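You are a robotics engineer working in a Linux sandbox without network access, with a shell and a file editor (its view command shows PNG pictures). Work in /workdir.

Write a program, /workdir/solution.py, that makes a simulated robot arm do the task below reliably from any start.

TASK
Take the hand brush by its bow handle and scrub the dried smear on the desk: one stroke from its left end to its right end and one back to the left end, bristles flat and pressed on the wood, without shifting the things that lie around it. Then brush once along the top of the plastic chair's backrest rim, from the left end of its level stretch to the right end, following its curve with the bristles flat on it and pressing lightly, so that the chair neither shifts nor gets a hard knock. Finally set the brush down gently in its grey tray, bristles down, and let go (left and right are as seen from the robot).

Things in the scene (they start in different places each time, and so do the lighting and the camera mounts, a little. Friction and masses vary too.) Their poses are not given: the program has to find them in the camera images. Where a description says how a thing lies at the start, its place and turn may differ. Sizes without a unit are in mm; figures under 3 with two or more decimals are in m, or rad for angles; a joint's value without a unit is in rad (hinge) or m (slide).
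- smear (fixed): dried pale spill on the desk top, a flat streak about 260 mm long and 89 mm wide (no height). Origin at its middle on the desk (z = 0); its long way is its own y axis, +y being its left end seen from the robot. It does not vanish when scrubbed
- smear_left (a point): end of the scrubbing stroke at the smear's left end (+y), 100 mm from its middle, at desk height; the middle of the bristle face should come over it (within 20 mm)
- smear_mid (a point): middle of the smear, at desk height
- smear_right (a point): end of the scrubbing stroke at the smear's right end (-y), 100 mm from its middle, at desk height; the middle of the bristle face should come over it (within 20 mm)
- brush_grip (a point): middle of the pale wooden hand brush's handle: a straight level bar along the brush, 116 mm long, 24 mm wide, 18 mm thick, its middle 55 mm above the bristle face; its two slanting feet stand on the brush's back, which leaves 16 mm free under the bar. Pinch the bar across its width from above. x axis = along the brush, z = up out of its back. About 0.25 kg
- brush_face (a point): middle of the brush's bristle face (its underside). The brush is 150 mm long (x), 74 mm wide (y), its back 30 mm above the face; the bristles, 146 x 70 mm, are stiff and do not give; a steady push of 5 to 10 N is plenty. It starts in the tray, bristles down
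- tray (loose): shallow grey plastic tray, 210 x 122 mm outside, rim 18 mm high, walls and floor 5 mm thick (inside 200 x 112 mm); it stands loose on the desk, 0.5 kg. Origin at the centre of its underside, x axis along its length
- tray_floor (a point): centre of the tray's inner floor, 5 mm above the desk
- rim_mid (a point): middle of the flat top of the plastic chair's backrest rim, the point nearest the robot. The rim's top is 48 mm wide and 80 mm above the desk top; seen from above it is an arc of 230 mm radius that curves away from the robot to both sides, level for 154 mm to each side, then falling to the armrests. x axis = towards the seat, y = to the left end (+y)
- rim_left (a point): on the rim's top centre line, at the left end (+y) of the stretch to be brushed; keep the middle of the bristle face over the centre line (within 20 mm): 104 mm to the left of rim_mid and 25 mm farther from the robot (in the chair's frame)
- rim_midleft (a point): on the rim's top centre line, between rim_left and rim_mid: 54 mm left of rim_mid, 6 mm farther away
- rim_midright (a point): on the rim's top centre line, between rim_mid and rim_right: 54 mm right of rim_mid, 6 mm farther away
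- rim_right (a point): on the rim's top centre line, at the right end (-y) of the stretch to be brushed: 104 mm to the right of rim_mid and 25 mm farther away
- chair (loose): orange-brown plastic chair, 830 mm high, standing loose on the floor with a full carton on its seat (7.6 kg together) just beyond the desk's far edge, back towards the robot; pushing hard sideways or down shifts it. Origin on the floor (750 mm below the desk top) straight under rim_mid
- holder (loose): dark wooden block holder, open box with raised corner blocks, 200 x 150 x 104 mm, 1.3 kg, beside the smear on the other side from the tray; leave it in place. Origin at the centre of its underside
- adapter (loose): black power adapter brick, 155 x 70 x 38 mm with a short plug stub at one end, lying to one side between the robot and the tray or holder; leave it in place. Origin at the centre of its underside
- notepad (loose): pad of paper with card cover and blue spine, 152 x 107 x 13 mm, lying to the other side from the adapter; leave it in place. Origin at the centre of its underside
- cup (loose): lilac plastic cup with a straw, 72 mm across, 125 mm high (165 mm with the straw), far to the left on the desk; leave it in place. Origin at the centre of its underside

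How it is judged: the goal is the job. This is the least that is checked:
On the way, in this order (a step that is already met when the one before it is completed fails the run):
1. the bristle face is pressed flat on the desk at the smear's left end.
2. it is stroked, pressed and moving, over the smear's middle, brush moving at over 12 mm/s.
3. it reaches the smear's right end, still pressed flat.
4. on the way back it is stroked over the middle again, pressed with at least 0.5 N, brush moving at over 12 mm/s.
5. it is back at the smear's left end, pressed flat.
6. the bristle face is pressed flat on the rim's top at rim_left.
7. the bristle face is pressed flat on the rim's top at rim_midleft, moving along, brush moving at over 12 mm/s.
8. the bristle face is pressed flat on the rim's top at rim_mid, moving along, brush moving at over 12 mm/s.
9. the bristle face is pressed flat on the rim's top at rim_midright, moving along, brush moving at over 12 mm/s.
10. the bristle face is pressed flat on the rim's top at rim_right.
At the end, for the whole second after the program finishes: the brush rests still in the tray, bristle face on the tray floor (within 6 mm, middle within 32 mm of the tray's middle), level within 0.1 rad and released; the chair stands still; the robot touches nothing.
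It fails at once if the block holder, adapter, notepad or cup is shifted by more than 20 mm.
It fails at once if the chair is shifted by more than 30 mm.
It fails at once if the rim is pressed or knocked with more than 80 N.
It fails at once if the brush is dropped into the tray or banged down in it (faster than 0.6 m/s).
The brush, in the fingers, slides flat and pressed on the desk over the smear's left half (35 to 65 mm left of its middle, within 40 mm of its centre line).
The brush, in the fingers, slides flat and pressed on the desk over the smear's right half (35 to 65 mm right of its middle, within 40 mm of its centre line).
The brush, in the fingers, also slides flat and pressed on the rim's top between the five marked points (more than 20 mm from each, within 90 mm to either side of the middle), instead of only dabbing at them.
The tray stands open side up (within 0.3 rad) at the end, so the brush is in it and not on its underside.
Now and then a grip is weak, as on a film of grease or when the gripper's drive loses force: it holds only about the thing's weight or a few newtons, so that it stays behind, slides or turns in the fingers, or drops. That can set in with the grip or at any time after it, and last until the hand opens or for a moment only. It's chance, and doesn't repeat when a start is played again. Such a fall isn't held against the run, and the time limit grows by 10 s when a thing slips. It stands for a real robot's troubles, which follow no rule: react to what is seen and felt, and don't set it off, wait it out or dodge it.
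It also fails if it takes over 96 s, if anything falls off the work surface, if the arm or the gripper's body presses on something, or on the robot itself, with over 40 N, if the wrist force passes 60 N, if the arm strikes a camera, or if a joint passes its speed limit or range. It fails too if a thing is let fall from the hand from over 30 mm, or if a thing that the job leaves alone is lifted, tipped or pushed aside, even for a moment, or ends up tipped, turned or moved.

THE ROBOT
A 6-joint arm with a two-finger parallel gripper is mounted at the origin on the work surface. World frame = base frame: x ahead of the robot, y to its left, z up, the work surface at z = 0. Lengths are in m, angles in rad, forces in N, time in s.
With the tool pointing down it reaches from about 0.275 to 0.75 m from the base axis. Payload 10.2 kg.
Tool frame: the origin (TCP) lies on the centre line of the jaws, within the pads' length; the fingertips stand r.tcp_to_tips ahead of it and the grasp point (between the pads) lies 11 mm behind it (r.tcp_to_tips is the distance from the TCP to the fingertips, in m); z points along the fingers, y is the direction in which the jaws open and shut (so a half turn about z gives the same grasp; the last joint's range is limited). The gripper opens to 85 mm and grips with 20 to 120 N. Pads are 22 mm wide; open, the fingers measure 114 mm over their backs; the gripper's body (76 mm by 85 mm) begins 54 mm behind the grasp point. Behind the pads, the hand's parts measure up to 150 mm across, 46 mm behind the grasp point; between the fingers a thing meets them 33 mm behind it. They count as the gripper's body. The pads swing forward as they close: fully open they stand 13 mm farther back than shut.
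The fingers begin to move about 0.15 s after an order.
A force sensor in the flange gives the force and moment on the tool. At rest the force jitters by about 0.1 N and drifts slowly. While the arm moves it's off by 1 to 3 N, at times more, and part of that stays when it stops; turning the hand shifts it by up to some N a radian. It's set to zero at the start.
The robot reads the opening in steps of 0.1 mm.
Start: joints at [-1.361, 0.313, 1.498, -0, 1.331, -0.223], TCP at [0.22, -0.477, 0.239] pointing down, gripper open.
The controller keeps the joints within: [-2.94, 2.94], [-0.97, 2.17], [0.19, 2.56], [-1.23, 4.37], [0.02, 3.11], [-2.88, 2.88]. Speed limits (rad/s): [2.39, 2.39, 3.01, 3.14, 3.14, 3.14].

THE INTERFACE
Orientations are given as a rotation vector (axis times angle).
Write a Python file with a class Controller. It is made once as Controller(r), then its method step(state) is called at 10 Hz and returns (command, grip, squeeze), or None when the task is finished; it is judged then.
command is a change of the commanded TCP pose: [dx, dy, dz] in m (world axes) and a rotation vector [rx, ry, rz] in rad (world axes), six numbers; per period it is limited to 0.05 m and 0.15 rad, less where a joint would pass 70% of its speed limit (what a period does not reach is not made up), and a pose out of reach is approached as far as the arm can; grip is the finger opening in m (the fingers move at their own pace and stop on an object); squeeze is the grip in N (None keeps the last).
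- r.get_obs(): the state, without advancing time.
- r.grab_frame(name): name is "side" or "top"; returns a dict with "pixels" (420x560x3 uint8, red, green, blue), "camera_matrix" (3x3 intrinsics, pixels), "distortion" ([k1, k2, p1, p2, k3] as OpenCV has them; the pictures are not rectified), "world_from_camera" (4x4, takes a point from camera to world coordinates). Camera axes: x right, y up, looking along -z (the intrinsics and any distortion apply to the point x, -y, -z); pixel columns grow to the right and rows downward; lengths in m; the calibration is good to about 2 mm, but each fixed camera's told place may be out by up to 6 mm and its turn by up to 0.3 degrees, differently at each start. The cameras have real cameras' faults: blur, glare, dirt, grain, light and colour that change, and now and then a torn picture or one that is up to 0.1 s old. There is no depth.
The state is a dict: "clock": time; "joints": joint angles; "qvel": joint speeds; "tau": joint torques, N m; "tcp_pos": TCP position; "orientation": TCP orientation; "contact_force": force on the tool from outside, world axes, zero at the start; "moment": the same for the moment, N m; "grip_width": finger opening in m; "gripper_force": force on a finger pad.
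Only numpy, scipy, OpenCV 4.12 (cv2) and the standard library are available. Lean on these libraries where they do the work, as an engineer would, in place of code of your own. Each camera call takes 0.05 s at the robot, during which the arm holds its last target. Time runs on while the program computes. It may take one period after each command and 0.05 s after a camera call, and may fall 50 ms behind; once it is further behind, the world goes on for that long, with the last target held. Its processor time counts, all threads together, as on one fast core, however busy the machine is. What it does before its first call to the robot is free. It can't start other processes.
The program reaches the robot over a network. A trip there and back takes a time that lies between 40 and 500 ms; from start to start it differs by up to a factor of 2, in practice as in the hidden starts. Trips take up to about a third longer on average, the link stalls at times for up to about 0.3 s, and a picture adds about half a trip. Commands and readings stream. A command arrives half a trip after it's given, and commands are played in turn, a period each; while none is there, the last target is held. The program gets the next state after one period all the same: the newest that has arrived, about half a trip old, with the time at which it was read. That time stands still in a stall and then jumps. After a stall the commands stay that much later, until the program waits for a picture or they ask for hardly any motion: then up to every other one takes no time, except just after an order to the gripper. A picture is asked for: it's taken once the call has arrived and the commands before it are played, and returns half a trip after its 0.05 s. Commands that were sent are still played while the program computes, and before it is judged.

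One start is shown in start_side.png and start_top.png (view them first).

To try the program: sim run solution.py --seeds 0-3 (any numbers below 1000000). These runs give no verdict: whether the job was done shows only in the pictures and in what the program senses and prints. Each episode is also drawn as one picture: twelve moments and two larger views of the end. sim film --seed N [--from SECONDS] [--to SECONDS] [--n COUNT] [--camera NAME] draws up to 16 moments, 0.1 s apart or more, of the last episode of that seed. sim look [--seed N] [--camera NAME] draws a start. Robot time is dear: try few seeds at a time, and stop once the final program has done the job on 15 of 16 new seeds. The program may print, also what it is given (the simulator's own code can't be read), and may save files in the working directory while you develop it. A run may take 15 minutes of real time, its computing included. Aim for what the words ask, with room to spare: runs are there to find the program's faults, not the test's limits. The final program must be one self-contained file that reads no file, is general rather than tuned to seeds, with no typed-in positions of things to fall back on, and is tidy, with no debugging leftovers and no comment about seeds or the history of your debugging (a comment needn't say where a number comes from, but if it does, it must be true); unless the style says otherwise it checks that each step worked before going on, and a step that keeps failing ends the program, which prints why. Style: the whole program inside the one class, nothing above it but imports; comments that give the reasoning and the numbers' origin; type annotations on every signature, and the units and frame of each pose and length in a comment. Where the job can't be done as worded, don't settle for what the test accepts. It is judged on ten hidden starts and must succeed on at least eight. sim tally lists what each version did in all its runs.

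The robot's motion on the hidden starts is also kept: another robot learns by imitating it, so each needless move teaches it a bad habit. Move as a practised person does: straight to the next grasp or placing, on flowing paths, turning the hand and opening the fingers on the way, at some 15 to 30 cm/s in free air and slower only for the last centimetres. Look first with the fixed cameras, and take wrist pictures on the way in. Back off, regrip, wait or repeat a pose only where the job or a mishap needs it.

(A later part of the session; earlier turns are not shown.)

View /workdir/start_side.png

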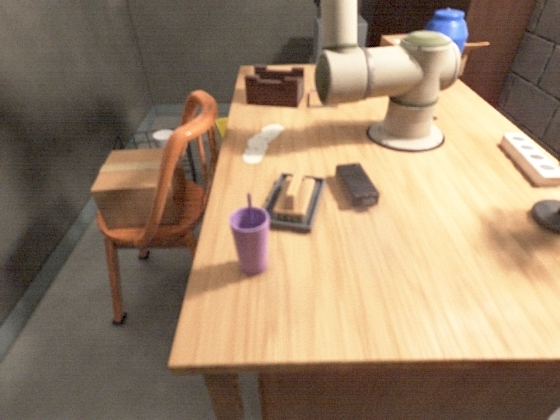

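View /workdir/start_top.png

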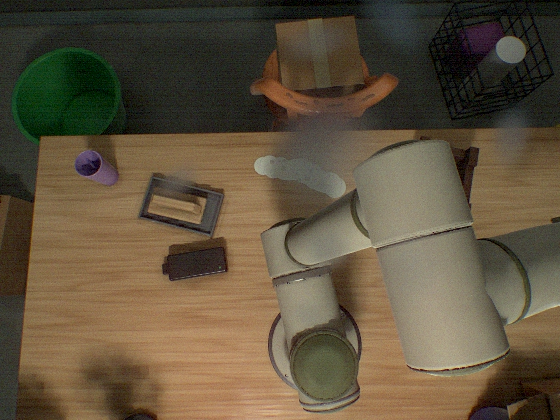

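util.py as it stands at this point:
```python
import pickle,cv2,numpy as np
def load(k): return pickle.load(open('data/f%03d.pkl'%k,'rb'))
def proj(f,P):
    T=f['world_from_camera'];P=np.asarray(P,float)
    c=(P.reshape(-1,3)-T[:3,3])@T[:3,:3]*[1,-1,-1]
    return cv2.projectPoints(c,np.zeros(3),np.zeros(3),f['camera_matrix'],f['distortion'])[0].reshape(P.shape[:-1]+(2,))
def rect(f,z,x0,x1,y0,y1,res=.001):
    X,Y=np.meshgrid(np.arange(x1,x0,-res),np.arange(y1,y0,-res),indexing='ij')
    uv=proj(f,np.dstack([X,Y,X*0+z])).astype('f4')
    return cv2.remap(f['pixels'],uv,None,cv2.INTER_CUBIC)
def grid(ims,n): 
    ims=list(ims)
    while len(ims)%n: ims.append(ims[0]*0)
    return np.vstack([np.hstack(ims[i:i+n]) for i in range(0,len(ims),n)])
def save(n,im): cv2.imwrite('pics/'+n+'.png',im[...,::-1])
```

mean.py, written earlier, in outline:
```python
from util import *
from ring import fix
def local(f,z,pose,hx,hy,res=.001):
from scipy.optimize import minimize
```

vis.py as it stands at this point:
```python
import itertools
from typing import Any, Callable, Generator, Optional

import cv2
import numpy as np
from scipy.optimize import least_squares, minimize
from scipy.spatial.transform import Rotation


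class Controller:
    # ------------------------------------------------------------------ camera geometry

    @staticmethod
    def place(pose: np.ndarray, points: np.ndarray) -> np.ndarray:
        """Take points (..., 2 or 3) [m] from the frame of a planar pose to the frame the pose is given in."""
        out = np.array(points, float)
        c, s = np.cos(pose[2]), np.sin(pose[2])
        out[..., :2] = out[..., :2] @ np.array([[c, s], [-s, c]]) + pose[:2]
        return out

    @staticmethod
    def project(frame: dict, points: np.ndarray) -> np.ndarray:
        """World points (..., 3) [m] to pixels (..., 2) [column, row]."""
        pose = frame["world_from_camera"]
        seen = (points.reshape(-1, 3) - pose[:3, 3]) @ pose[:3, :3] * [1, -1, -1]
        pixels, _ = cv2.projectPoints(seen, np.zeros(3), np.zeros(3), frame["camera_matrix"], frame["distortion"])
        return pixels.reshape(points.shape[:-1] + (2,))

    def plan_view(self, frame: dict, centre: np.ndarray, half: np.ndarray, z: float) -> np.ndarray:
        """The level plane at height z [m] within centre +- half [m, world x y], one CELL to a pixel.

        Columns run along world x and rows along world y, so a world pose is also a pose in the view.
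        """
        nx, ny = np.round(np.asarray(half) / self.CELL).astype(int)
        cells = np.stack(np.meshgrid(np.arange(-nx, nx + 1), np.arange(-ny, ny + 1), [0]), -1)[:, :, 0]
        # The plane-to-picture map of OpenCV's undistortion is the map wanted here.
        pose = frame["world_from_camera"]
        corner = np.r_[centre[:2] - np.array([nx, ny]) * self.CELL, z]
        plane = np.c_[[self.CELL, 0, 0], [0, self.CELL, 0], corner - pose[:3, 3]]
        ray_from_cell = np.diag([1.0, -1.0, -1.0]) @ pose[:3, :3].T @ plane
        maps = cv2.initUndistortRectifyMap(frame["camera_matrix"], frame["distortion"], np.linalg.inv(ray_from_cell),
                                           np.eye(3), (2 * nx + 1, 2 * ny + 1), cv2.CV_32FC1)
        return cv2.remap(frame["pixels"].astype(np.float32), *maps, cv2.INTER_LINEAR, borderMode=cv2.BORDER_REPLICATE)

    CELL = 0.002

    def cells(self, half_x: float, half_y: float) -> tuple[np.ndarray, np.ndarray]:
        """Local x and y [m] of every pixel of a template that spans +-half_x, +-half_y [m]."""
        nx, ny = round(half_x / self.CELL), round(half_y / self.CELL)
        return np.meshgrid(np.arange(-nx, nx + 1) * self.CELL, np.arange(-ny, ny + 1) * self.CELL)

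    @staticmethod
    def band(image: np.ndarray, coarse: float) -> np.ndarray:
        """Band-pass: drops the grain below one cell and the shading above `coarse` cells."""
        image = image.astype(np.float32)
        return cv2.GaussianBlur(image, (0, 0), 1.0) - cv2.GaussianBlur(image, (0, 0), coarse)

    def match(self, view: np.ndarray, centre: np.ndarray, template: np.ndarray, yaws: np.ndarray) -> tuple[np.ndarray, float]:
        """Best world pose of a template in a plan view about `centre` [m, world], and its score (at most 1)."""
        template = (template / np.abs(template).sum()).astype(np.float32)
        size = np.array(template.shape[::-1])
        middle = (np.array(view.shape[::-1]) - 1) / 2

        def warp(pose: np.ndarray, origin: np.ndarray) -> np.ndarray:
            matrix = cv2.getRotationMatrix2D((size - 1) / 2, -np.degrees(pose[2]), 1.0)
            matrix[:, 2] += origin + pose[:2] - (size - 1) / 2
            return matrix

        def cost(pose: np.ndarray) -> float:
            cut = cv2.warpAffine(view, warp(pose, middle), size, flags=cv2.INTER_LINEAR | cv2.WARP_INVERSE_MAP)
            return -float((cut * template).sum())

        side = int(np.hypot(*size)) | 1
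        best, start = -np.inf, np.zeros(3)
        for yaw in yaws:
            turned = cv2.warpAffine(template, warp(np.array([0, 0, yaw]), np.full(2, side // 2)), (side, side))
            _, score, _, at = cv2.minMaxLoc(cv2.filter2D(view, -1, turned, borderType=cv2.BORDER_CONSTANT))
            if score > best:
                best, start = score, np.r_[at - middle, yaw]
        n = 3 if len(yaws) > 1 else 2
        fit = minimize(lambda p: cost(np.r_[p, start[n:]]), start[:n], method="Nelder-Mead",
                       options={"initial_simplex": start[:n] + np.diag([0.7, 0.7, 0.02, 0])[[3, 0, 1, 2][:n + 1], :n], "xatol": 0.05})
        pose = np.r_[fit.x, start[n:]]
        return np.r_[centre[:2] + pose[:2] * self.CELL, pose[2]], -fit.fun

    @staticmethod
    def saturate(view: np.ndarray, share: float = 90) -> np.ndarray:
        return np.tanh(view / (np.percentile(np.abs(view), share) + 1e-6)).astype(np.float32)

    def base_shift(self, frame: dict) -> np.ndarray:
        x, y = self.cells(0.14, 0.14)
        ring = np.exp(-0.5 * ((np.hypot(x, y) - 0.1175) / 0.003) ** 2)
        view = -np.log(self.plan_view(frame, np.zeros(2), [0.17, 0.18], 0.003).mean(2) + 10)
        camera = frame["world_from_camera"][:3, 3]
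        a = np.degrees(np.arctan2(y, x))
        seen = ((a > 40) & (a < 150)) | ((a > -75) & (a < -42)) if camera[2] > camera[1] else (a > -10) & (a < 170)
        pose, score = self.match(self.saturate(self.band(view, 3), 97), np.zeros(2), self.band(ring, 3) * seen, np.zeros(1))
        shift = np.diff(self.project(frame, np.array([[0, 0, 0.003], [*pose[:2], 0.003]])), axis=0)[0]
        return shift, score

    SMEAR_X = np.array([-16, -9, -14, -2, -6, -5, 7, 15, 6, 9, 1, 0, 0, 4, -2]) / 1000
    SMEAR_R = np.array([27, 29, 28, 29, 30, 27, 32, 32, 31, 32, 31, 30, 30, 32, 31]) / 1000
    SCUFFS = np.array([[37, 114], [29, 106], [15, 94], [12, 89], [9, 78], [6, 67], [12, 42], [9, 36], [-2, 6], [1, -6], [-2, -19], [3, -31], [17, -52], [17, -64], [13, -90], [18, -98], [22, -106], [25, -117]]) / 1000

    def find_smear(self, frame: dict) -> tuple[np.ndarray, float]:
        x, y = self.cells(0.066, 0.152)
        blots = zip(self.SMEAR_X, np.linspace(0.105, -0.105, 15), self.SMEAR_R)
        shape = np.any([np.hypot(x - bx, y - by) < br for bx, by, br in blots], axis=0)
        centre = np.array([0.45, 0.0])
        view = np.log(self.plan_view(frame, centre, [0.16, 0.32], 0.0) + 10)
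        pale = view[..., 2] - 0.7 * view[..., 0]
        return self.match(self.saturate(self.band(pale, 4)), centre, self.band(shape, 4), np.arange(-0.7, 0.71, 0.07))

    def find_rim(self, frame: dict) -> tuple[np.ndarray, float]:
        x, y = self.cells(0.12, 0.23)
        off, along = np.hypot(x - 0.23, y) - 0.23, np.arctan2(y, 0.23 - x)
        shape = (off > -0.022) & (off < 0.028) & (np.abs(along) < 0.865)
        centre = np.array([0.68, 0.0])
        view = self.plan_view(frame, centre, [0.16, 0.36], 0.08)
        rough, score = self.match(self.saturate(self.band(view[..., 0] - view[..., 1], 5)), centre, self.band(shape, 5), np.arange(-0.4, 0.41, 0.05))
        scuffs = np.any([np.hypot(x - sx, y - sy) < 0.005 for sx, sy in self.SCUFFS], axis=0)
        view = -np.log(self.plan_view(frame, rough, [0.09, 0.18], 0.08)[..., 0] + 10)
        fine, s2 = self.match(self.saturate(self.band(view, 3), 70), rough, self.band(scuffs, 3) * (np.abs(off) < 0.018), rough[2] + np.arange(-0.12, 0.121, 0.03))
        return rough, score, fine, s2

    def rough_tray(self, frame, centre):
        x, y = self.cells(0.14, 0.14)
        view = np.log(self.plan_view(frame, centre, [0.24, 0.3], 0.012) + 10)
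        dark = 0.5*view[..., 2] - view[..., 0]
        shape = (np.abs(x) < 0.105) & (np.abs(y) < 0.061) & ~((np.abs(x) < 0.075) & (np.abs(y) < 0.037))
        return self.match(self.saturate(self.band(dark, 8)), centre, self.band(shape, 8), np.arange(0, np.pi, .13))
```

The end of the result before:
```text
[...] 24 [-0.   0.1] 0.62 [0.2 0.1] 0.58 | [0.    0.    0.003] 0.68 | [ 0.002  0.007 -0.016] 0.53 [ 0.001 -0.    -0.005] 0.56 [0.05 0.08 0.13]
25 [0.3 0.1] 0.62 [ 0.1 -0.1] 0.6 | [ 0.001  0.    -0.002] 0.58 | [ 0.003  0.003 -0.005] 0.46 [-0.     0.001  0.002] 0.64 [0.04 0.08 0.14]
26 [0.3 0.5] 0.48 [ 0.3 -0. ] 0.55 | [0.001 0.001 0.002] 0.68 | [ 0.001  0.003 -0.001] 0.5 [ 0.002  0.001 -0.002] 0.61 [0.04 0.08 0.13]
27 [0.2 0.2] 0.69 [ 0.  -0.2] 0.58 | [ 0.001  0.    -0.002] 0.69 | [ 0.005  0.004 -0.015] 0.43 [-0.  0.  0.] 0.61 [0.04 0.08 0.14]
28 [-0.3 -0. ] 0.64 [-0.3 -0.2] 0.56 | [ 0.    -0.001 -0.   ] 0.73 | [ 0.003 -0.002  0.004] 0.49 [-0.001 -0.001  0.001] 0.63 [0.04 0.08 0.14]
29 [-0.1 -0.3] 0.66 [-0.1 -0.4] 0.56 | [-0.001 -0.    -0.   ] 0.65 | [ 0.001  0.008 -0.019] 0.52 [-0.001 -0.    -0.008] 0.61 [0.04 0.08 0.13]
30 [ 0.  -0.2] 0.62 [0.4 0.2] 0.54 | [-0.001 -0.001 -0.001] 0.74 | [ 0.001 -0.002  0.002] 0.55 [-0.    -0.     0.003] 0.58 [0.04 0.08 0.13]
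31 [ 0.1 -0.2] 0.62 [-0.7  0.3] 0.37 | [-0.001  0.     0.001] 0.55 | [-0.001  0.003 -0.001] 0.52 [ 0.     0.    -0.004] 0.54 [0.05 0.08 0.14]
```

```bash
cd /workdir; python3 - <<'E'
s=open('vis.py').read()
s=s[:s.index('    def rough_tray')]+'''
    def find_desk_edge(self, frame, smear, rim):
        centre = (smear + rim) / 2
        view = self.plan_view(frame, centre, [0.09, 0.55], 0.0)
        profile = np.median(view[..., 0] - view[..., 2], axis=0)
        fall = -np.gradient(cv2.GaussianBlur(profile[None], (0, 0), 1.0)[0])
        i=np.argmax(fall)
        w=fall[max(i-2,0):i+3]; i=i-2+(w*np.arange(5)).sum()/w.sum()
        return centre[0] + (i - (len(fall) - 1) / 2) * self.CELL

    # Boxes as (x0, x1, y0, y1, z0, z1) [mm] in the thing's own frame, from the task's sizes.
    TRAY_FLOOR = (-105, 105, -61, 61, 0, 5)
    TRAY_WALLS = ((100, 105, -61, 61, 0, 18), (-105, -100, -61, 61, 0, 18), (-105, 105, 56, 61, 0, 18), (-105, 105, -61, -56, 0, 18))
    BRISTLES = (-73, 73, -35, 35, 0, 16)
    BACK = (-75, 75, -37, 37, 16, 30)
    FEET = ((54, 68, -12, 12, 30, 52), (-68, -54, -12, 12, 30, 52))
    BAR = (-58, 58, -12, 12, 46, 64)
    # Corners of a box's +x, -x, +y, -y and top faces, numbered as itertools.product lists them.
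    FACES = np.array([[4, 5, 7, 6], [0, 1, 3, 2], [2, 3, 7, 6], [0, 1, 5, 4], [1, 3, 7, 5]])

    def coverage(self, frame, origin, size, tray, brush, floor, edge):
        fine = 3
        camera = frame["world_from_camera"][:3, 3]
        parts = []
        near = []
        if tray is not None:
            eye = self.place(np.r_[0, 0, -tray[2]], camera - np.r_[tray[:2], 0])
            parts.append((self.TRAY_FLOOR, tray, 0, (2, 2, 2)))
            for wall, in_front in zip(self.TRAY_WALLS, (eye[0] > 0.1, eye[0] < -0.1, eye[1] > 0.056, eye[1] < -0.056)):
                (near if in_front else parts).append((wall, tray, 0, (3, 4, 5)))
        parts += [(self.BRISTLES, brush, floor, (6, 6, 6)), (self.BACK, brush, floor, (7, 8, 9))]
        parts += [(foot, brush, floor, (7, 10, 11)) for foot in self.FEET] + [(self.BAR, brush, floor, (7, 10, 11))] + near
        corners = np.array([self.place(pose, np.array(list(itertools.product(box[:2], box[2:4], box[4:]))) / 1000 + [0, 0, z]) for box, pose, z, _ in parts])
        beyond = np.array([[edge + dx, brush[1] + dy, 0] for dx, dy in ((0, -0.4), (0, 0.4), (0.25, 0.4), (0.25, -0.4))])
        pixels = self.project(frame, np.vstack([corners.reshape(-1, 3), beyond]))
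        pixels = np.round(((pixels - origin + 0.5) * fine - 0.5) * 16).astype(np.int32)
        labels = np.zeros((size[1] * fine, size[0] * fine), np.uint8)
        cv2.fillConvexPoly(labels, pixels[-4:], 1, shift=4)
        for box, outline, part in zip(corners, pixels[:-4].reshape(-1, 8, 2), parts):
            middles = box[self.FACES].mean(1)
            facing = ((middles - box.mean(0)) * (camera - middles)).sum(1) > 0
            for face in np.flatnonzero(facing):
                cv2.fillConvexPoly(labels, outline[self.FACES[face]], part[3][face // 2], shift=4)
        rows, columns = np.indices(labels.shape, sparse=True)
        index = ((rows // fine) * size[0] + columns // fine) * 12 + labels
        shares = np.bincount(index.ravel(), minlength=size[0] * size[1] * 12).reshape(size[1], size[0], 12)
        return cv2.GaussianBlur(shares.astype(np.float32) / fine ** 2, (0, 0), self.BLUR)

    BLUR = 1.0

    def window(self, frame, pose, reach):
        box = self.project(frame, np.array(list(itertools.product(*(pose[:2, None] + [-reach, reach]), [0, 0.07]))))
        low = np.clip(box.min(0), 0, [550, 410]).astype(int)
        high = np.clip(box.max(0), low + 8, [560, 420]).astype(int)
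        return low, high - low

    def rough_tray(self, frame, centre, edge):
        origin, size = self.window(frame, centre, 0.14)
        low, span = self.window(frame, centre, 0.30)
        view = np.log(frame["pixels"][low[1]:low[1] + span[1], low[0]:low[0] + span[0]].astype(np.float32) + 10)
        view = self.saturate(self.band(0.5 * view[..., 2] - view[..., 0], 4))
        middle = self.project(frame, np.r_[centre[:2], 0.01])
        found = []
        for yaw in np.arange(0, np.pi, np.pi / 20):
            pose = np.r_[centre[:2], yaw]
            shape = self.band(self.coverage(frame, origin, size, pose, pose, 0.005, edge)[..., 2:7] @ [1, 1, 1, 1, .5], 4)
            scores = cv2.matchTemplate(view, shape, cv2.TM_CCORR) / np.abs(shape).sum()
            _, score, _, at = cv2.minMaxLoc(scores)
            found.append((score, yaw, middle + low + at - origin))
        score, yaw, pixel = max(found, key=lambda f: f[0])
        xy = least_squares(lambda p: self.project(frame, np.r_[p, 0.01]) - pixel, centre[:2]).x
        return np.r_[xy, yaw], score

    def fit_tray(self, frame, rough, edge):
        origin, size = self.window(frame, rough, 0.15)
        picture = frame["pixels"][origin[1]:origin[1] + size[1], origin[0]:origin[0] + size[0]].astype(np.float32)
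        picture = cv2.GaussianBlur(picture, (0, 0), 0.6)
        unit = np.array([0.003, 0.003, 0.04] * 2)
        def poses(p):
            p = p * unit
            tray = rough + p[:3]
            return tray, np.r_[self.place(tray, p[3:5]), tray[2] + p[5]]
        p = np.zeros(6)
        for _ in range(2):
            shares = self.coverage(frame, origin, size, *poses(p), 0.005, edge)
            mask = cv2.dilate((shares[..., 2:].sum(2) > 0.5).astype(np.uint8), np.ones((9, 9))) > 0
            colours = picture[mask]
            def misfit(p):
                a = self.coverage(frame, origin, size, *poses(p), 0.005, edge)[mask]
                return colours - a @ np.linalg.solve(a.T @ a + 1e-3 * np.eye(12), a.T @ colours)
            whiten = np.linalg.cholesky(np.linalg.inv(np.cov(misfit(p).T) + 4 * np.eye(3)))
            prior = np.array([0, 0, 0, .3, .6, .6]) * self.PRIOR
            def residual(p):
                return np.r_[(misfit(p) @ whiten).ravel(), p * prior]
            def jacobian(p):
                return np.array([residual(p + d) - residual(p - d) for d in np.eye(6) * 0.5]).T
            p = least_squares(residual, p, jacobian, loss="soft_l1", max_nfev=6, ftol=1e-3, x_scale=3).x
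        return *poses(p), p[3:] * unit[3:], 1 - misfit(p).var(0).sum() / colours.var(0).sum()
    PRIOR = 3
'''
open('vis.py','w').write(s)
E
cat > t2.py <<'E'
import os; os.environ['OPENBLAS_NUM_THREADS']='1'
from util import *; from vis import Controller; import time, ring
np.set_printoptions(suppress=True,linewidth=200,precision=3)
cv2.setNumThreads(1)
c=Controller(); out={}; ims=[]
def draw(f,tray,br,edge):
    o,s=c.window(f,tray,.15); a=c.coverage(f,o,s,tray,br,.005,edge)
    col=np.array([[200,160,110],[80,80,80],[50,50,60],[90,90,90],[70,70,70],[130,130,130],[120,110,70],[160,110,60],[140,100,60],[220,170,110],[120,80,40],[255,210,150]])
    I=np.vstack([f['pixels'][o[1]:o[1]+s[1],o[0]:o[0]+s[0]],a@col]).astype('u1'); return cv2.resize(I,(260,440),interpolation=cv2.INTER_CUBIC)
for k in range(32):
    d=load(k)
    for n in('top','side'):
        f=d[n][0]; s,q=c.base_shift(f); f['camera_matrix'][:2,2]+=s
    f=d['top'][0]; sd=d['side'][0]
    sm,q=c.find_smear(f); a,qa,b,qb=c.find_rim(f); e=c.find_desk_edge(f,sm,b)
    t=time.time()
    L,ql=c.rough_tray(f,np.r_[sm[0],sm[1]+.35,0],e); Rr,qr=c.rough_tray(sd,np.r_[sm[0],sm[1]-.35,0],e); t1=time.time()
    if ql>qr:
        tr,br,rel,q=c.fit_tray(f,L,e); print(k,round(e,4),'L',round(ql,2),round(qr,2),tr,tr-L,rel,round(q,2),round(t1-t,2),round(time.time()-t1,2)); ims.append(draw(f,tr,br,e))
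    else:
        tr,br,rel,q=c.fit_tray(sd,Rr,e); t2=time.time(); ims.append(draw(sd,tr,br,e)); x=()
        if 'clear' in d:
            g=dict(f,pixels=d['clear'][0]['pixels']); t0,_=c.rough_tray(g,np.r_[sm[0],sm[1]-.35,0],e); t0[2]+=np.pi*round((tr[2]-t0[2])/np.pi); t0,b0,rel0,q0=c.fit_tray(g,t0,e); x=('ERR',tr-t0,br-b0,rel0)
        print(k,round(e,4),'R',round(ql,2),round(qr,2),tr,tr-Rr,rel,round(q,2),round(t2-t1,2),*x)
save('a',grid(ims[:18],6))
E
python3 t2.py
```

View /workdir/pics/a.png

```text
0 0.5891 R 0.24 0.5 [ 0.481 -0.368  2.573] [-0.012  0.011  0.06 ] [-0.016  0.007  0.022] 0.85 0.12 ERR [-0.005  0.01   0.009] [-0.001 -0.007 -0.006] [-0.003 -0.006  0.038]
1 0.5873 L 0.63 0.35 [0.452 0.296 0.509] [-0.     0.001  0.038] [ 0.004 -0.001 -0.037] 0.62 0.05 0.15
2 0.5904 R 0.18 0.55 [ 0.388 -0.472  2.685] [-0.003  0.009  0.015] [-0.003  0.01  -0.001] 0.77 0.07 ERR [-0.004 -0.003  0.002] [ 0.001 -0.017 -0.023] [ 0.007 -0.     0.024]
3 0.5927 L 0.57 0.27 [0.38  0.431 1.273] [-0.001 -0.002  0.016] [-0.005 -0.001 -0.018] 0.56 0.05 0.15
4 0.587 R 0.2 0.45 [ 0.509 -0.347  2.655] [-0.001  0.013 -0.016] [ 0.     0.011 -0.098] 0.89 0.1 ERR [0.005 0.008 0.02 ] [-0.001 -0.008 -0.067] [ 0.003 -0.006 -0.011]
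5 0.5916 L 0.5 0.33 [0.362 0.395 2.721] [-0.003 -0.002  0.051] [-0.006 -0.005  0.007] 0.6 0.05 0.15
6 0.5921 R 0.19 0.48 [ 0.41  -0.347  1.65 ] [-0.002 -0.    -0.078] [-0.017 -0.002 -0.069] 0.92 0.1 ERR [-0.002 -0.008 -0.01 ] [-0.    -0.021 -0.013] [-0.004 -0.002 -0.065]
7 0.5881 L 0.67 0.25 [0.372 0.318 2.083] [-0.002 -0.002  0.041] [-0.001 -0.005 -0.024] 0.66 0.05 0.17
8 0.5906 R 0.21 0.5 [ 0.449 -0.361 -0.027] [ 0.004  0.011 -0.027] [-0.005 -0.012 -0.198] 0.8 0.11 ERR [-0.004  0.015  0.035] [-0.008  0.008 -0.134] [-0.    -0.004 -0.029]
9 0.5895 L 0.55 0.26 [0.485 0.375 0.328] [0.002 0.001 0.014] [-0.004  0.002 -0.046] 0.56 0.05 0.15
10 0.5897 R 0.24 0.45 [ 0.511 -0.371  2.715] [-0.002  0.016  0.044] [-0.005  0.002 -0.029] 0.87 0.11 ERR [ 0.002  0.006 -0.012] [ 0.    -0.003 -0.041] [-0.003 -0.007 -0.001]
11 0.5923 R 0.18 0.34 [ 0.648 -0.4    1.535] [-0.008  0.036  0.121] [-0.003 -0.02  -0.18 ] 0.87 0.13 ERR [ 0.202 -0.142  0.706] [ 0.225 -0.15   0.518] [0.001 0.005 0.008]
12 0.587 L 0.63 0.26 [0.374 0.366 2.382] [0.002 0.004 0.025] [-0.006  0.011 -0.046] 0.69 0.06 0.22
13 0.5915 L 0.53 0.28 [0.435 0.433 2.798] [-0.001  0.001 -0.03 ] [-0.009 -0.    -0.039] 0.51 0.05 0.18
14 0.5889 L 0.58 0.38 [0.478 0.359 0.432] [ 0.002 -0.003 -0.039] [0.001 0.002 0.008] 0.56 0.05 0.13
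15 0.5904 R 0.22 0.51 [ 0.488 -0.335  2.591] [-0.001  0.002  0.078] [-0.009 -0.004 -0.067] 0.92 0.09 ERR [-0.    -0.003 -0.009] [ 0.001 -0.004 -0.077] [-0.008 -0.005  0.   ]
16 0.591 L 0.63 0.28 [0.373 0.38  0.836] [-0.003 -0.001  0.05 ] [ 0.003 -0.004 -0.059] 0.57 0.06 0.16
17 0.5911 R 0.22 0.41 [ 0.496 -0.387  3.005] [-0.003  0.003  0.02 ] [0.003 0.005 0.001] 0.83 0.09 ERR [-0.007 -0.005  0.021] [ 0.002 -0.01   0.071] [ 0.011  0.001 -0.049]
18 0.5872 L 0.58 0.26 [0.497 0.357 2.641] [ 0.004  0.    -0.03 ] [0.007 0.006 0.053] 0.78 0.05 0.18
19 0.5874 L 0.66 0.27 [0.46  0.409 2.227] [0.005 0.001 0.028] [ 0.006  0.01  -0.008] 0.71 0.05 0.19
20 0.5914 L 0.61 0.33 [0.398 0.412 0.885] [-0.001  0.    -0.057] [ 0.002 -0.002 -0.023] 0.47 0.05 0.09
21 0.5915 R 0.21 0.62 [ 0.494 -0.348  2.659] [-0.001  0.007  0.146] [-0.005  0.005 -0.027] 0.86 0.08 ERR [-0.003  0.006  0.01 ] [ 0.    0.   -0.08] [-0.     0.002  0.063]
22 0.5917 L 0.58 0.27 [0.499 0.378 1.562] [-0.001  0.002 -0.009] [-0.001 -0.005 -0.001] 0.61 0.06 0.17
23 0.5886 R 0.19 0.46 [ 0.486 -0.344  2.661] [-0.003  0.009  0.147] [-0.011  0.01  -0.051] 0.89 0.1 ERR [-0.     0.002 -0.017] [ 0.005 -0.012 -0.013] [ 0.    -0.    -0.055]
24 0.5898 L 0.57 0.28 [0.389 0.435 1.406] [-0.001  0.002 -0.008] [-0.005 -0.001  0.045] 0.57 0.05 0.14
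25 0.5886 R 0.19 0.43 [ 0.47  -0.43   1.428] [-0.007  0.011  0.015] [ 0.002 -0.008 -0.024] 0.86 0.09 ERR [ 0.001 -0.012  0.038] [ 0.002 -0.015  0.028] [ 0.005 -0.006 -0.014]
26 0.591 R 0.17 0.31 [ 0.678 -0.477  1.296] [ 0.017 -0.006 -0.118] [-0.058 -0.01  -0.401] 0.62 0.12 ERR [ 0.248 -0.048 -0.55 ] [ 0.244 -0.104 -1.012] [-0.002  0.002  0.061]
27 0.5899 L 0.55 0.29 [0.494 0.372 2.935] [-0.004  0.002 -0.05 ] [-0.009  0.004  0.043] 0.8 0.06 0.18
28 0.5899 R 0.21 0.41 [ 0.492 -0.329  2.558] [-0.009  0.022  0.045] [-0.021  0.011 -0.016] 0.87 0.12 ERR [-0.007 -0.003 -0.029] [-0.001 -0.019 -0.074] [-0.006  0.001  0.029]
29 0.5866 R 0.23 0.49 [ 0.406 -0.423  0.714] [-0.007  0.008 -0.072] [0.008 0.005 0.122] 0.88 0.09 ERR [-0.002  0.004 -0.01 ] [-0.004  0.009  0.061] [ 0.006 -0.     0.051]
30 0.5883 R 0.18 0.32 [ 0.409 -0.445  2.82 ] [-0.009  0.026 -0.007] [0.    0.002 0.08 ] 0.9 0.11 ERR [ 0.    -0.006  0.004] [ 0.002 -0.008  0.039] [0.003 0.    0.045]
31 0.5883 L 0.66 0.34 [0.381 0.447 2.063] [0.001 0.002 0.021] [-0.006  0.005  0.028] 0.64 0.05 0.23
```

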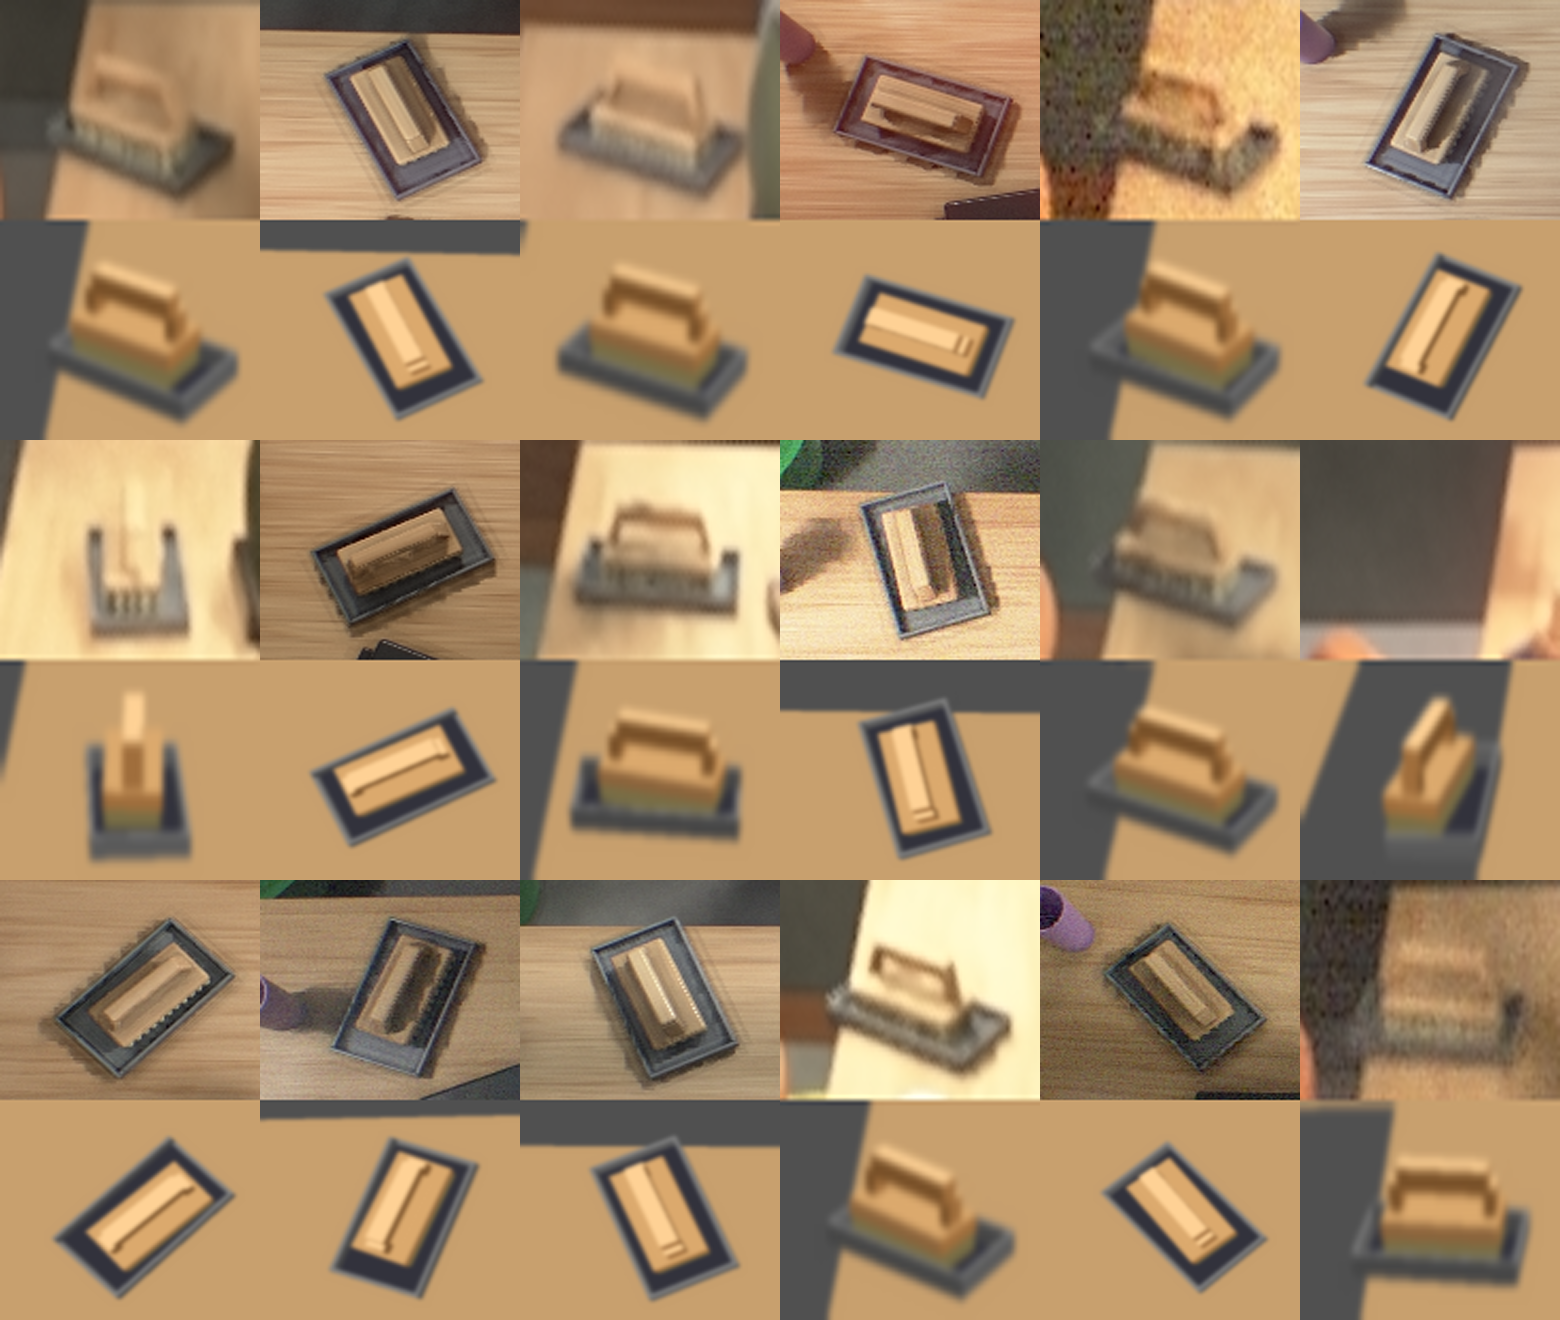

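```bash
cd /workdir; cat > t3.py <<'E'
from util import *
ims=[]
for k,p in [(1,(.452,.296)),(9,(.485,.375)),(14,(.478,.359)),(27,(.494,.372)),(22,(.499,.378)),(24,(.389,.435)),(13,(.435,.433)),(18,(.497,.357))]:
    d=load(k); f=d['side'][0]; u,v=proj(f,[*p,.03]).astype(int)
    I=np.mean([g['pixels'] for g in d['side']],0).astype('u1')
    ims.append(cv2.resize(I[v-35:v+35,u-50:u+50],None,fx=4.5,fy=4.5,interpolation=cv2.INTER_CUBIC))
for k,p in [(1,(.452,.296)),(9,(.485,.375)),(14,(.478,.359)),(27,(.494,.372)),(22,(.499,.378)),(24,(.389,.435)),(7,(.372,.318)),(18,(.497,.357))]:
    d=load(k); f=d['top'][0]; u,v=proj(f,[*p,.03]).astype(int)
    I=np.mean([g['pixels'] for g in d['top']],0).astype('u1')
    ims.append(cv2.resize(I[v-35:v+35,u-50:u+50],None,fx=4.5,fy=4.5,interpolation=cv2.INTER_CUBIC))
save('a',grid(ims,4))
E
python3 t3.py
```

View /workdir/pics/a.png

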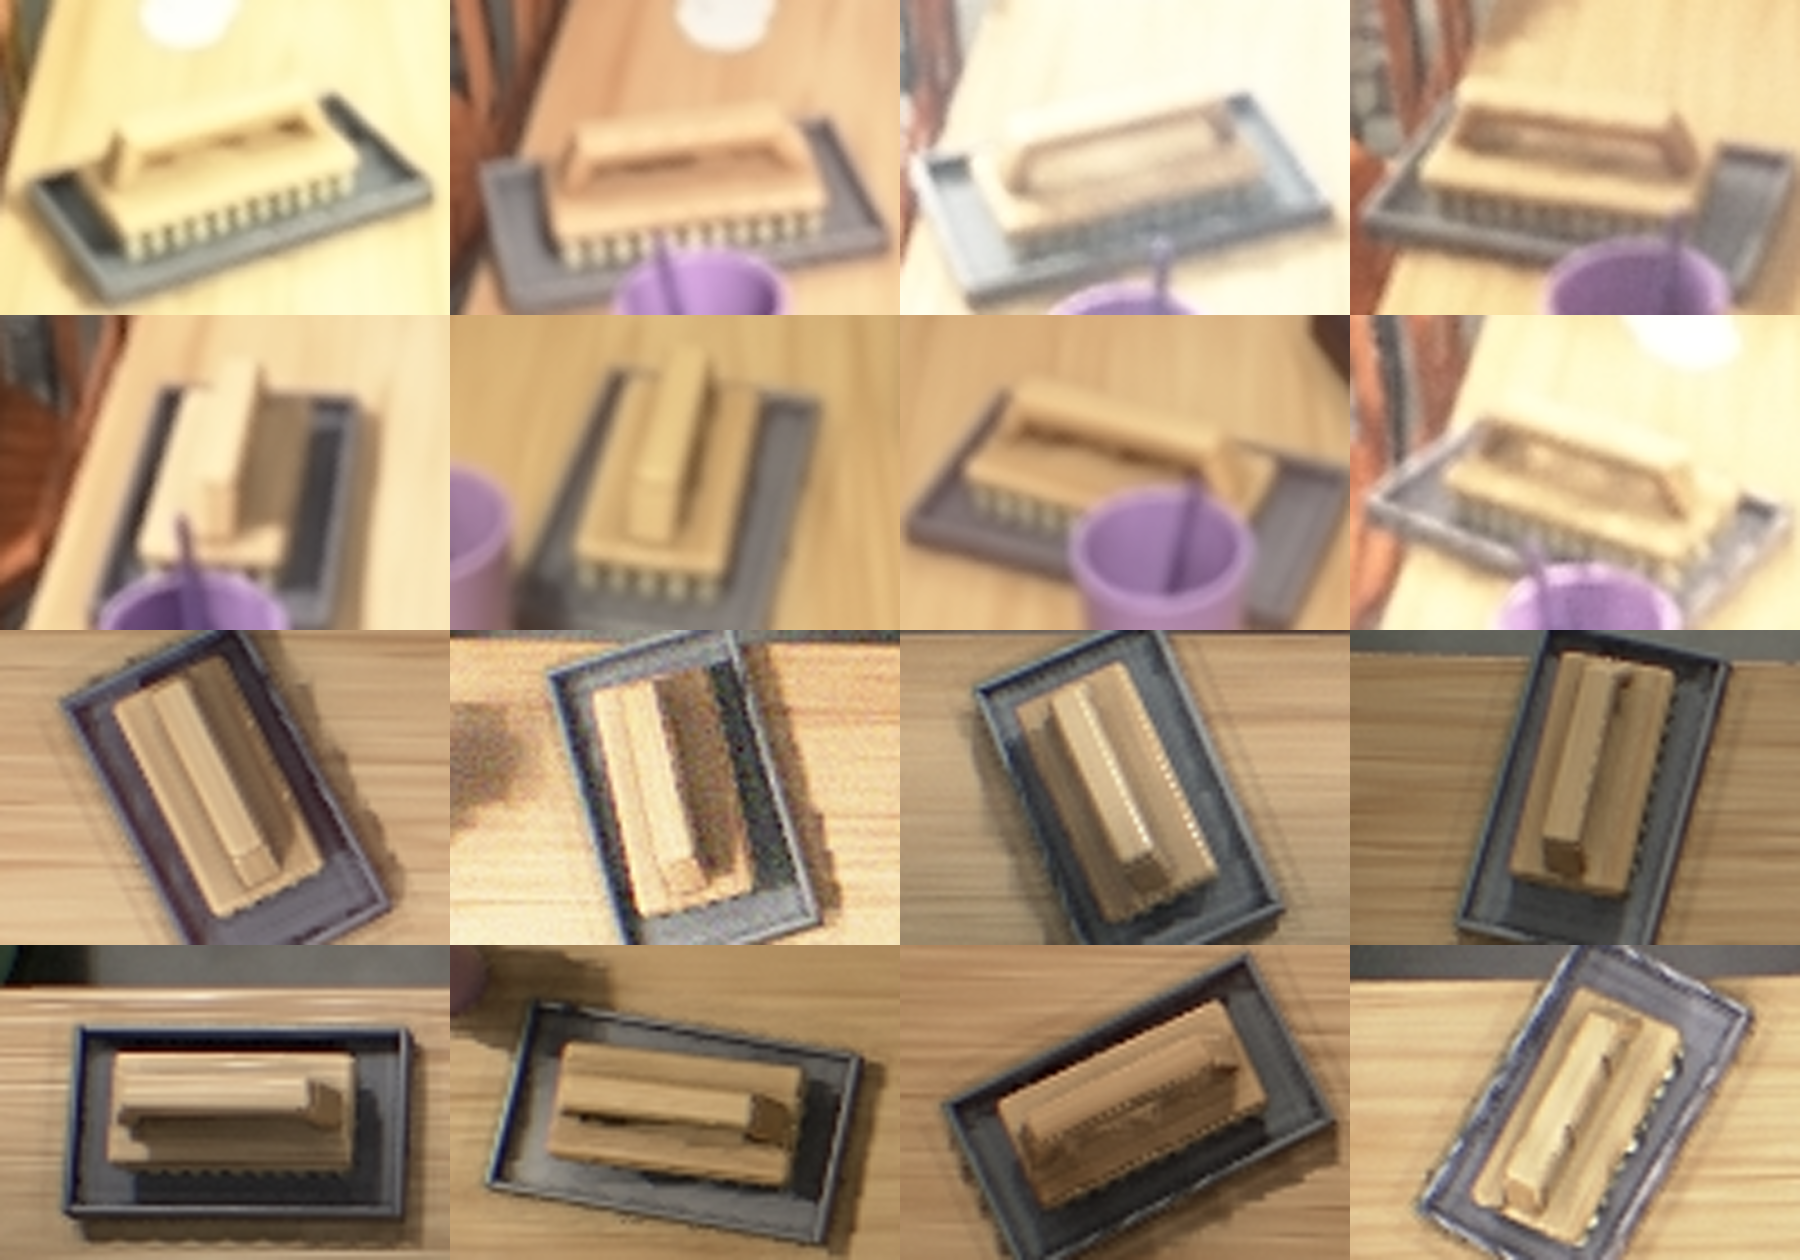

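```bash
cd /workdir; python3 - <<'E'
s=open('vis.py').read()
s=s.replace("BRISTLES = (-73, 73, -35, 35, 0, 16)","BRISTLES = (-71, 71, -33, 33, 0, 18)").replace("BACK = (-75, 75, -37, 37, 16, 30)","BACK = (-74, 74, -36, 36, 18, 30)")
s=s.replace("FEET = ((54, 68, -12, 12, 30, 52), (-68, -54, -12, 12, 30, 52))","FEET = ((55, 67, -11, 11, 30, 50), (-67, -55, -11, 11, 30, 50))").replace("BAR = (-58, 58, -12, 12, 46, 64)","BAR = (-57, 57, -11, 11, 47, 63)")
s=s.replace("            _, score, _, at = cv2.minMaxLoc(scores)\n","            _, score, _, at = cv2.minMaxLoc(scores, allowed)\n")
s=s.replace("        found = []\n","""        found = []
        area = np.array([[x, centre[1] + dy, 0.01] for x, dy in ((0.27, -0.17), (0.27, 0.17), (edge - 0.05, 0.17), (edge - 0.05, -0.17))])
        allowed = np.zeros((span - size + 1)[::-1], np.uint8)
        cv2.fillConvexPoly(allowed, np.round(self.project(frame, area) - middle - low + origin).astype(np.int32), 1)
""").replace("self.window(frame, centre, 0.30)","self.window(frame, centre, 0.34)")
s=s.replace('''def find_smear(self, frame: dict) -> tuple[np.ndarray, float]:''','''def find_smear(self, frame: dict, near=None) -> tuple[np.ndarray, float]:''')
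s=s.replace("        return self.match(self.saturate(self.band(pale, 4)), centre, self.band(shape, 4), np.arange(-0.7, 0.71, 0.07))","        return self.match(self.saturate(self.band(pale, 4)), centre, self.band(shape, 4), np.arange(-0.7, 0.71, 0.07) if near is None else near[2:])")
open('vis.py','w').write(s)
E
cat > t4.py <<'E'
import os; os.environ['OPENBLAS_NUM_THREADS']='1'
from util import *; from vis import Controller; import time, ring
np.set_printoptions(suppress=True,linewidth=200,precision=3)
cv2.setNumThreads(1)
c=Controller(); S=[]; rels=[]
for k in range(32):
    d=load(k)
    for n in('top','side'):
        f=d[n][0]; s,q=c.base_shift(f); f['camera_matrix'][:2,2]+=s
    f=d['top'][0]; sd=d['side'][0]
    sm,q=c.find_smear(f); a,qa,b,qb=c.find_rim(f); e=c.find_desk_edge(f,sm,b)
    L,ql=c.rough_tray(f,np.r_[sm[0],sm[1]+.35,0],e); Rr,qr=c.rough_tray(sd,np.r_[sm[0],sm[1]-.35,0],e)
    if ql>qr: rels.append(c.fit_tray(f,L,e)[2]); continue
    g=dict(f,pixels=d['clear'][0]['pixels']); t0,_=c.rough_tray(g,np.r_[sm[0],sm[1]-.35,0],e); t0[2]+=np.pi*round((Rr[2]-t0[2])/np.pi); t0,b0,rel0,q0=c.fit_tray(g,t0,e); rels.append(rel0)
    s2,q2=c.find_smear(sd,sm)
    tr,br,rel,q=c.fit_tray(sd,Rr,e)
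    print(k,round(ql,2),round(qr,2),(s2-sm)[:2],round(q2,2),tr-t0,br-b0)
    S.append((sd,Rr,e,t0,b0))
print(np.std(rels,0),np.abs(rels).max(0))
for c.BLUR in (1,1.4):
  for c.PRIOR in (3,10,25):
    E=np.array([np.r_[o[0]-t0,o[1]-b0] for sd,Rr,e,t0,b0 in S for o in [c.fit_tray(sd,Rr,e)]])*1000
    print(c.BLUR,c.PRIOR,E.mean(0).round(1),E.std(0).round(1),abs(E).max(0).round())
E
python3 t4.py
```

```text
0 0.24 0.53 [-0.003  0.004] 0.48 [-0.004  0.009  0.019] [-0.     0.001 -0.01 ]
2 0.17 0.58 [-0.    -0.004] 0.49 [-0.004 -0.002  0.002] [ 0.002 -0.014 -0.032]
4 0.16 0.47 [-0.001  0.011] 0.19 [0.005 0.009 0.018] [-0.003 -0.008 -0.043]
6 0.2 0.52 [-0.001 -0.006] 0.33 [-0.002 -0.006 -0.014] [-0.    -0.009  0.004]
8 0.22 0.52 [-0.005 -0.001] 0.33 [-0.004  0.015  0.028] [-0.007  0.012 -0.124]
10 0.16 0.47 [ 0.    -0.003] 0.39 [ 0.001  0.006 -0.002] [ 0.001  0.005 -0.03 ]
11 0.19 0.31 [-0.003  0.002] 0.22 [-0.003 -0.002 -0.004] [-0.001 -0.005 -0.005]
15 0.22 0.54 [-0.    -0.001] 0.32 [-0.    -0.003 -0.011] [-0.001 -0.003 -0.053]
17 0.16 0.44 [-0.001 -0.006] 0.4 [-0.007 -0.005  0.017] [ 0.002 -0.008  0.068]
21 0.2 0.6 [-0.003 -0.005] 0.35 [-0.001  0.006  0.01 ] [ 0.001  0.    -0.048]
23 0.19 0.48 [-0.002  0.004] 0.25 [ 0.001  0.001 -0.02 ] [ 0.004 -0.005 -0.018]
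25 0.2 0.45 [ 0.003 -0.005] 0.31 [ 0.    -0.01   0.021] [ 0.001 -0.011  0.03 ]
26 0.17 0.32 [-0.003  0.   ] 0.3 [-0.002 -0.007 -0.041] [-0.007 -0.016 -0.049]
28 0.2 0.41 [-0.001 -0.007] 0.32 [-0.006 -0.004 -0.034] [-0.001 -0.014 -0.058]
29 0.23 0.53 [ 0.    -0.007] 0.39 [-0.003  0.004 -0.005] [-0.005  0.012  0.043]
30 0.18 0.32 [ 0.004 -0.003] 0.2 [-0.    -0.007  0.003] [ 0.002 -0.009  0.029]
[0.005 0.004 0.038] [0.011 0.01  0.062]
1 3 [ -1.7   0.3  -0.9  -0.8  -4.4 -18.6] [ 2.9  6.9 19.2  3.1  8.2 45.5] [  7.  15.  41.   7.  16. 124.]
1 10 [ -1.8   0.3  -2.   -0.7  -2.4 -21.5] [ 3.   6.8 17.8  3.2  8.  43. ] [  7.  13.  38.   7.  13. 111.]
1 25 [ -1.7   0.   -3.5  -0.9  -2.1 -18.5] [ 2.7  7.  18.4  3.   7.6 33.6] [ 7. 12. 35.  7. 17. 67.]
1.4 3 [ -1.9  -0.8   1.2  -0.9  -2.8 -13.5] [ 3.7  7.2 20.1  3.   9.5 39.1] [10. 13. 40.  7. 18. 70.]
1.4 10 [ -1.6  -0.7   0.8  -1.1  -2.8 -13.4] [ 3.1  7.3 20.8  3.1  8.  43.7] [  8.  13.  45.   8.  14. 110.]
1.4 25 [ -1.8  -1.    1.7  -1.   -2.5 -16.8] [ 3.2  7.1 17.   2.8  7.3 33.9] [ 8. 12. 27.  7. 16. 70.]
```

```bash
cd /workdir; cat > t5.py <<'E'
from util import *; from mean import local
fs,pr,ps=pickle.load(open('al.pkl','rb'))
ims=[]
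for k in range(32):
    p=ps[k+1].copy(); p[:2]+=[.003,.007]; p[2]-=.097
    I=local(fs[k+1],0,p,.13,.38,.002).clip(0,255).astype('u1').copy()
    cv2.rectangle(I,(190-68,65-37),(190+68,65+37),(255,0,0),1); cv2.rectangle(I,(190-87,65-18),(190+87,65+18),(0,0,255),1); cv2.putText(I,str(k),(180,125),0,.5,(0,0,0))
    ims.append(I)
save('a',grid(ims,4))
E
python3 t5.py
```

View /workdir/pics/a.png

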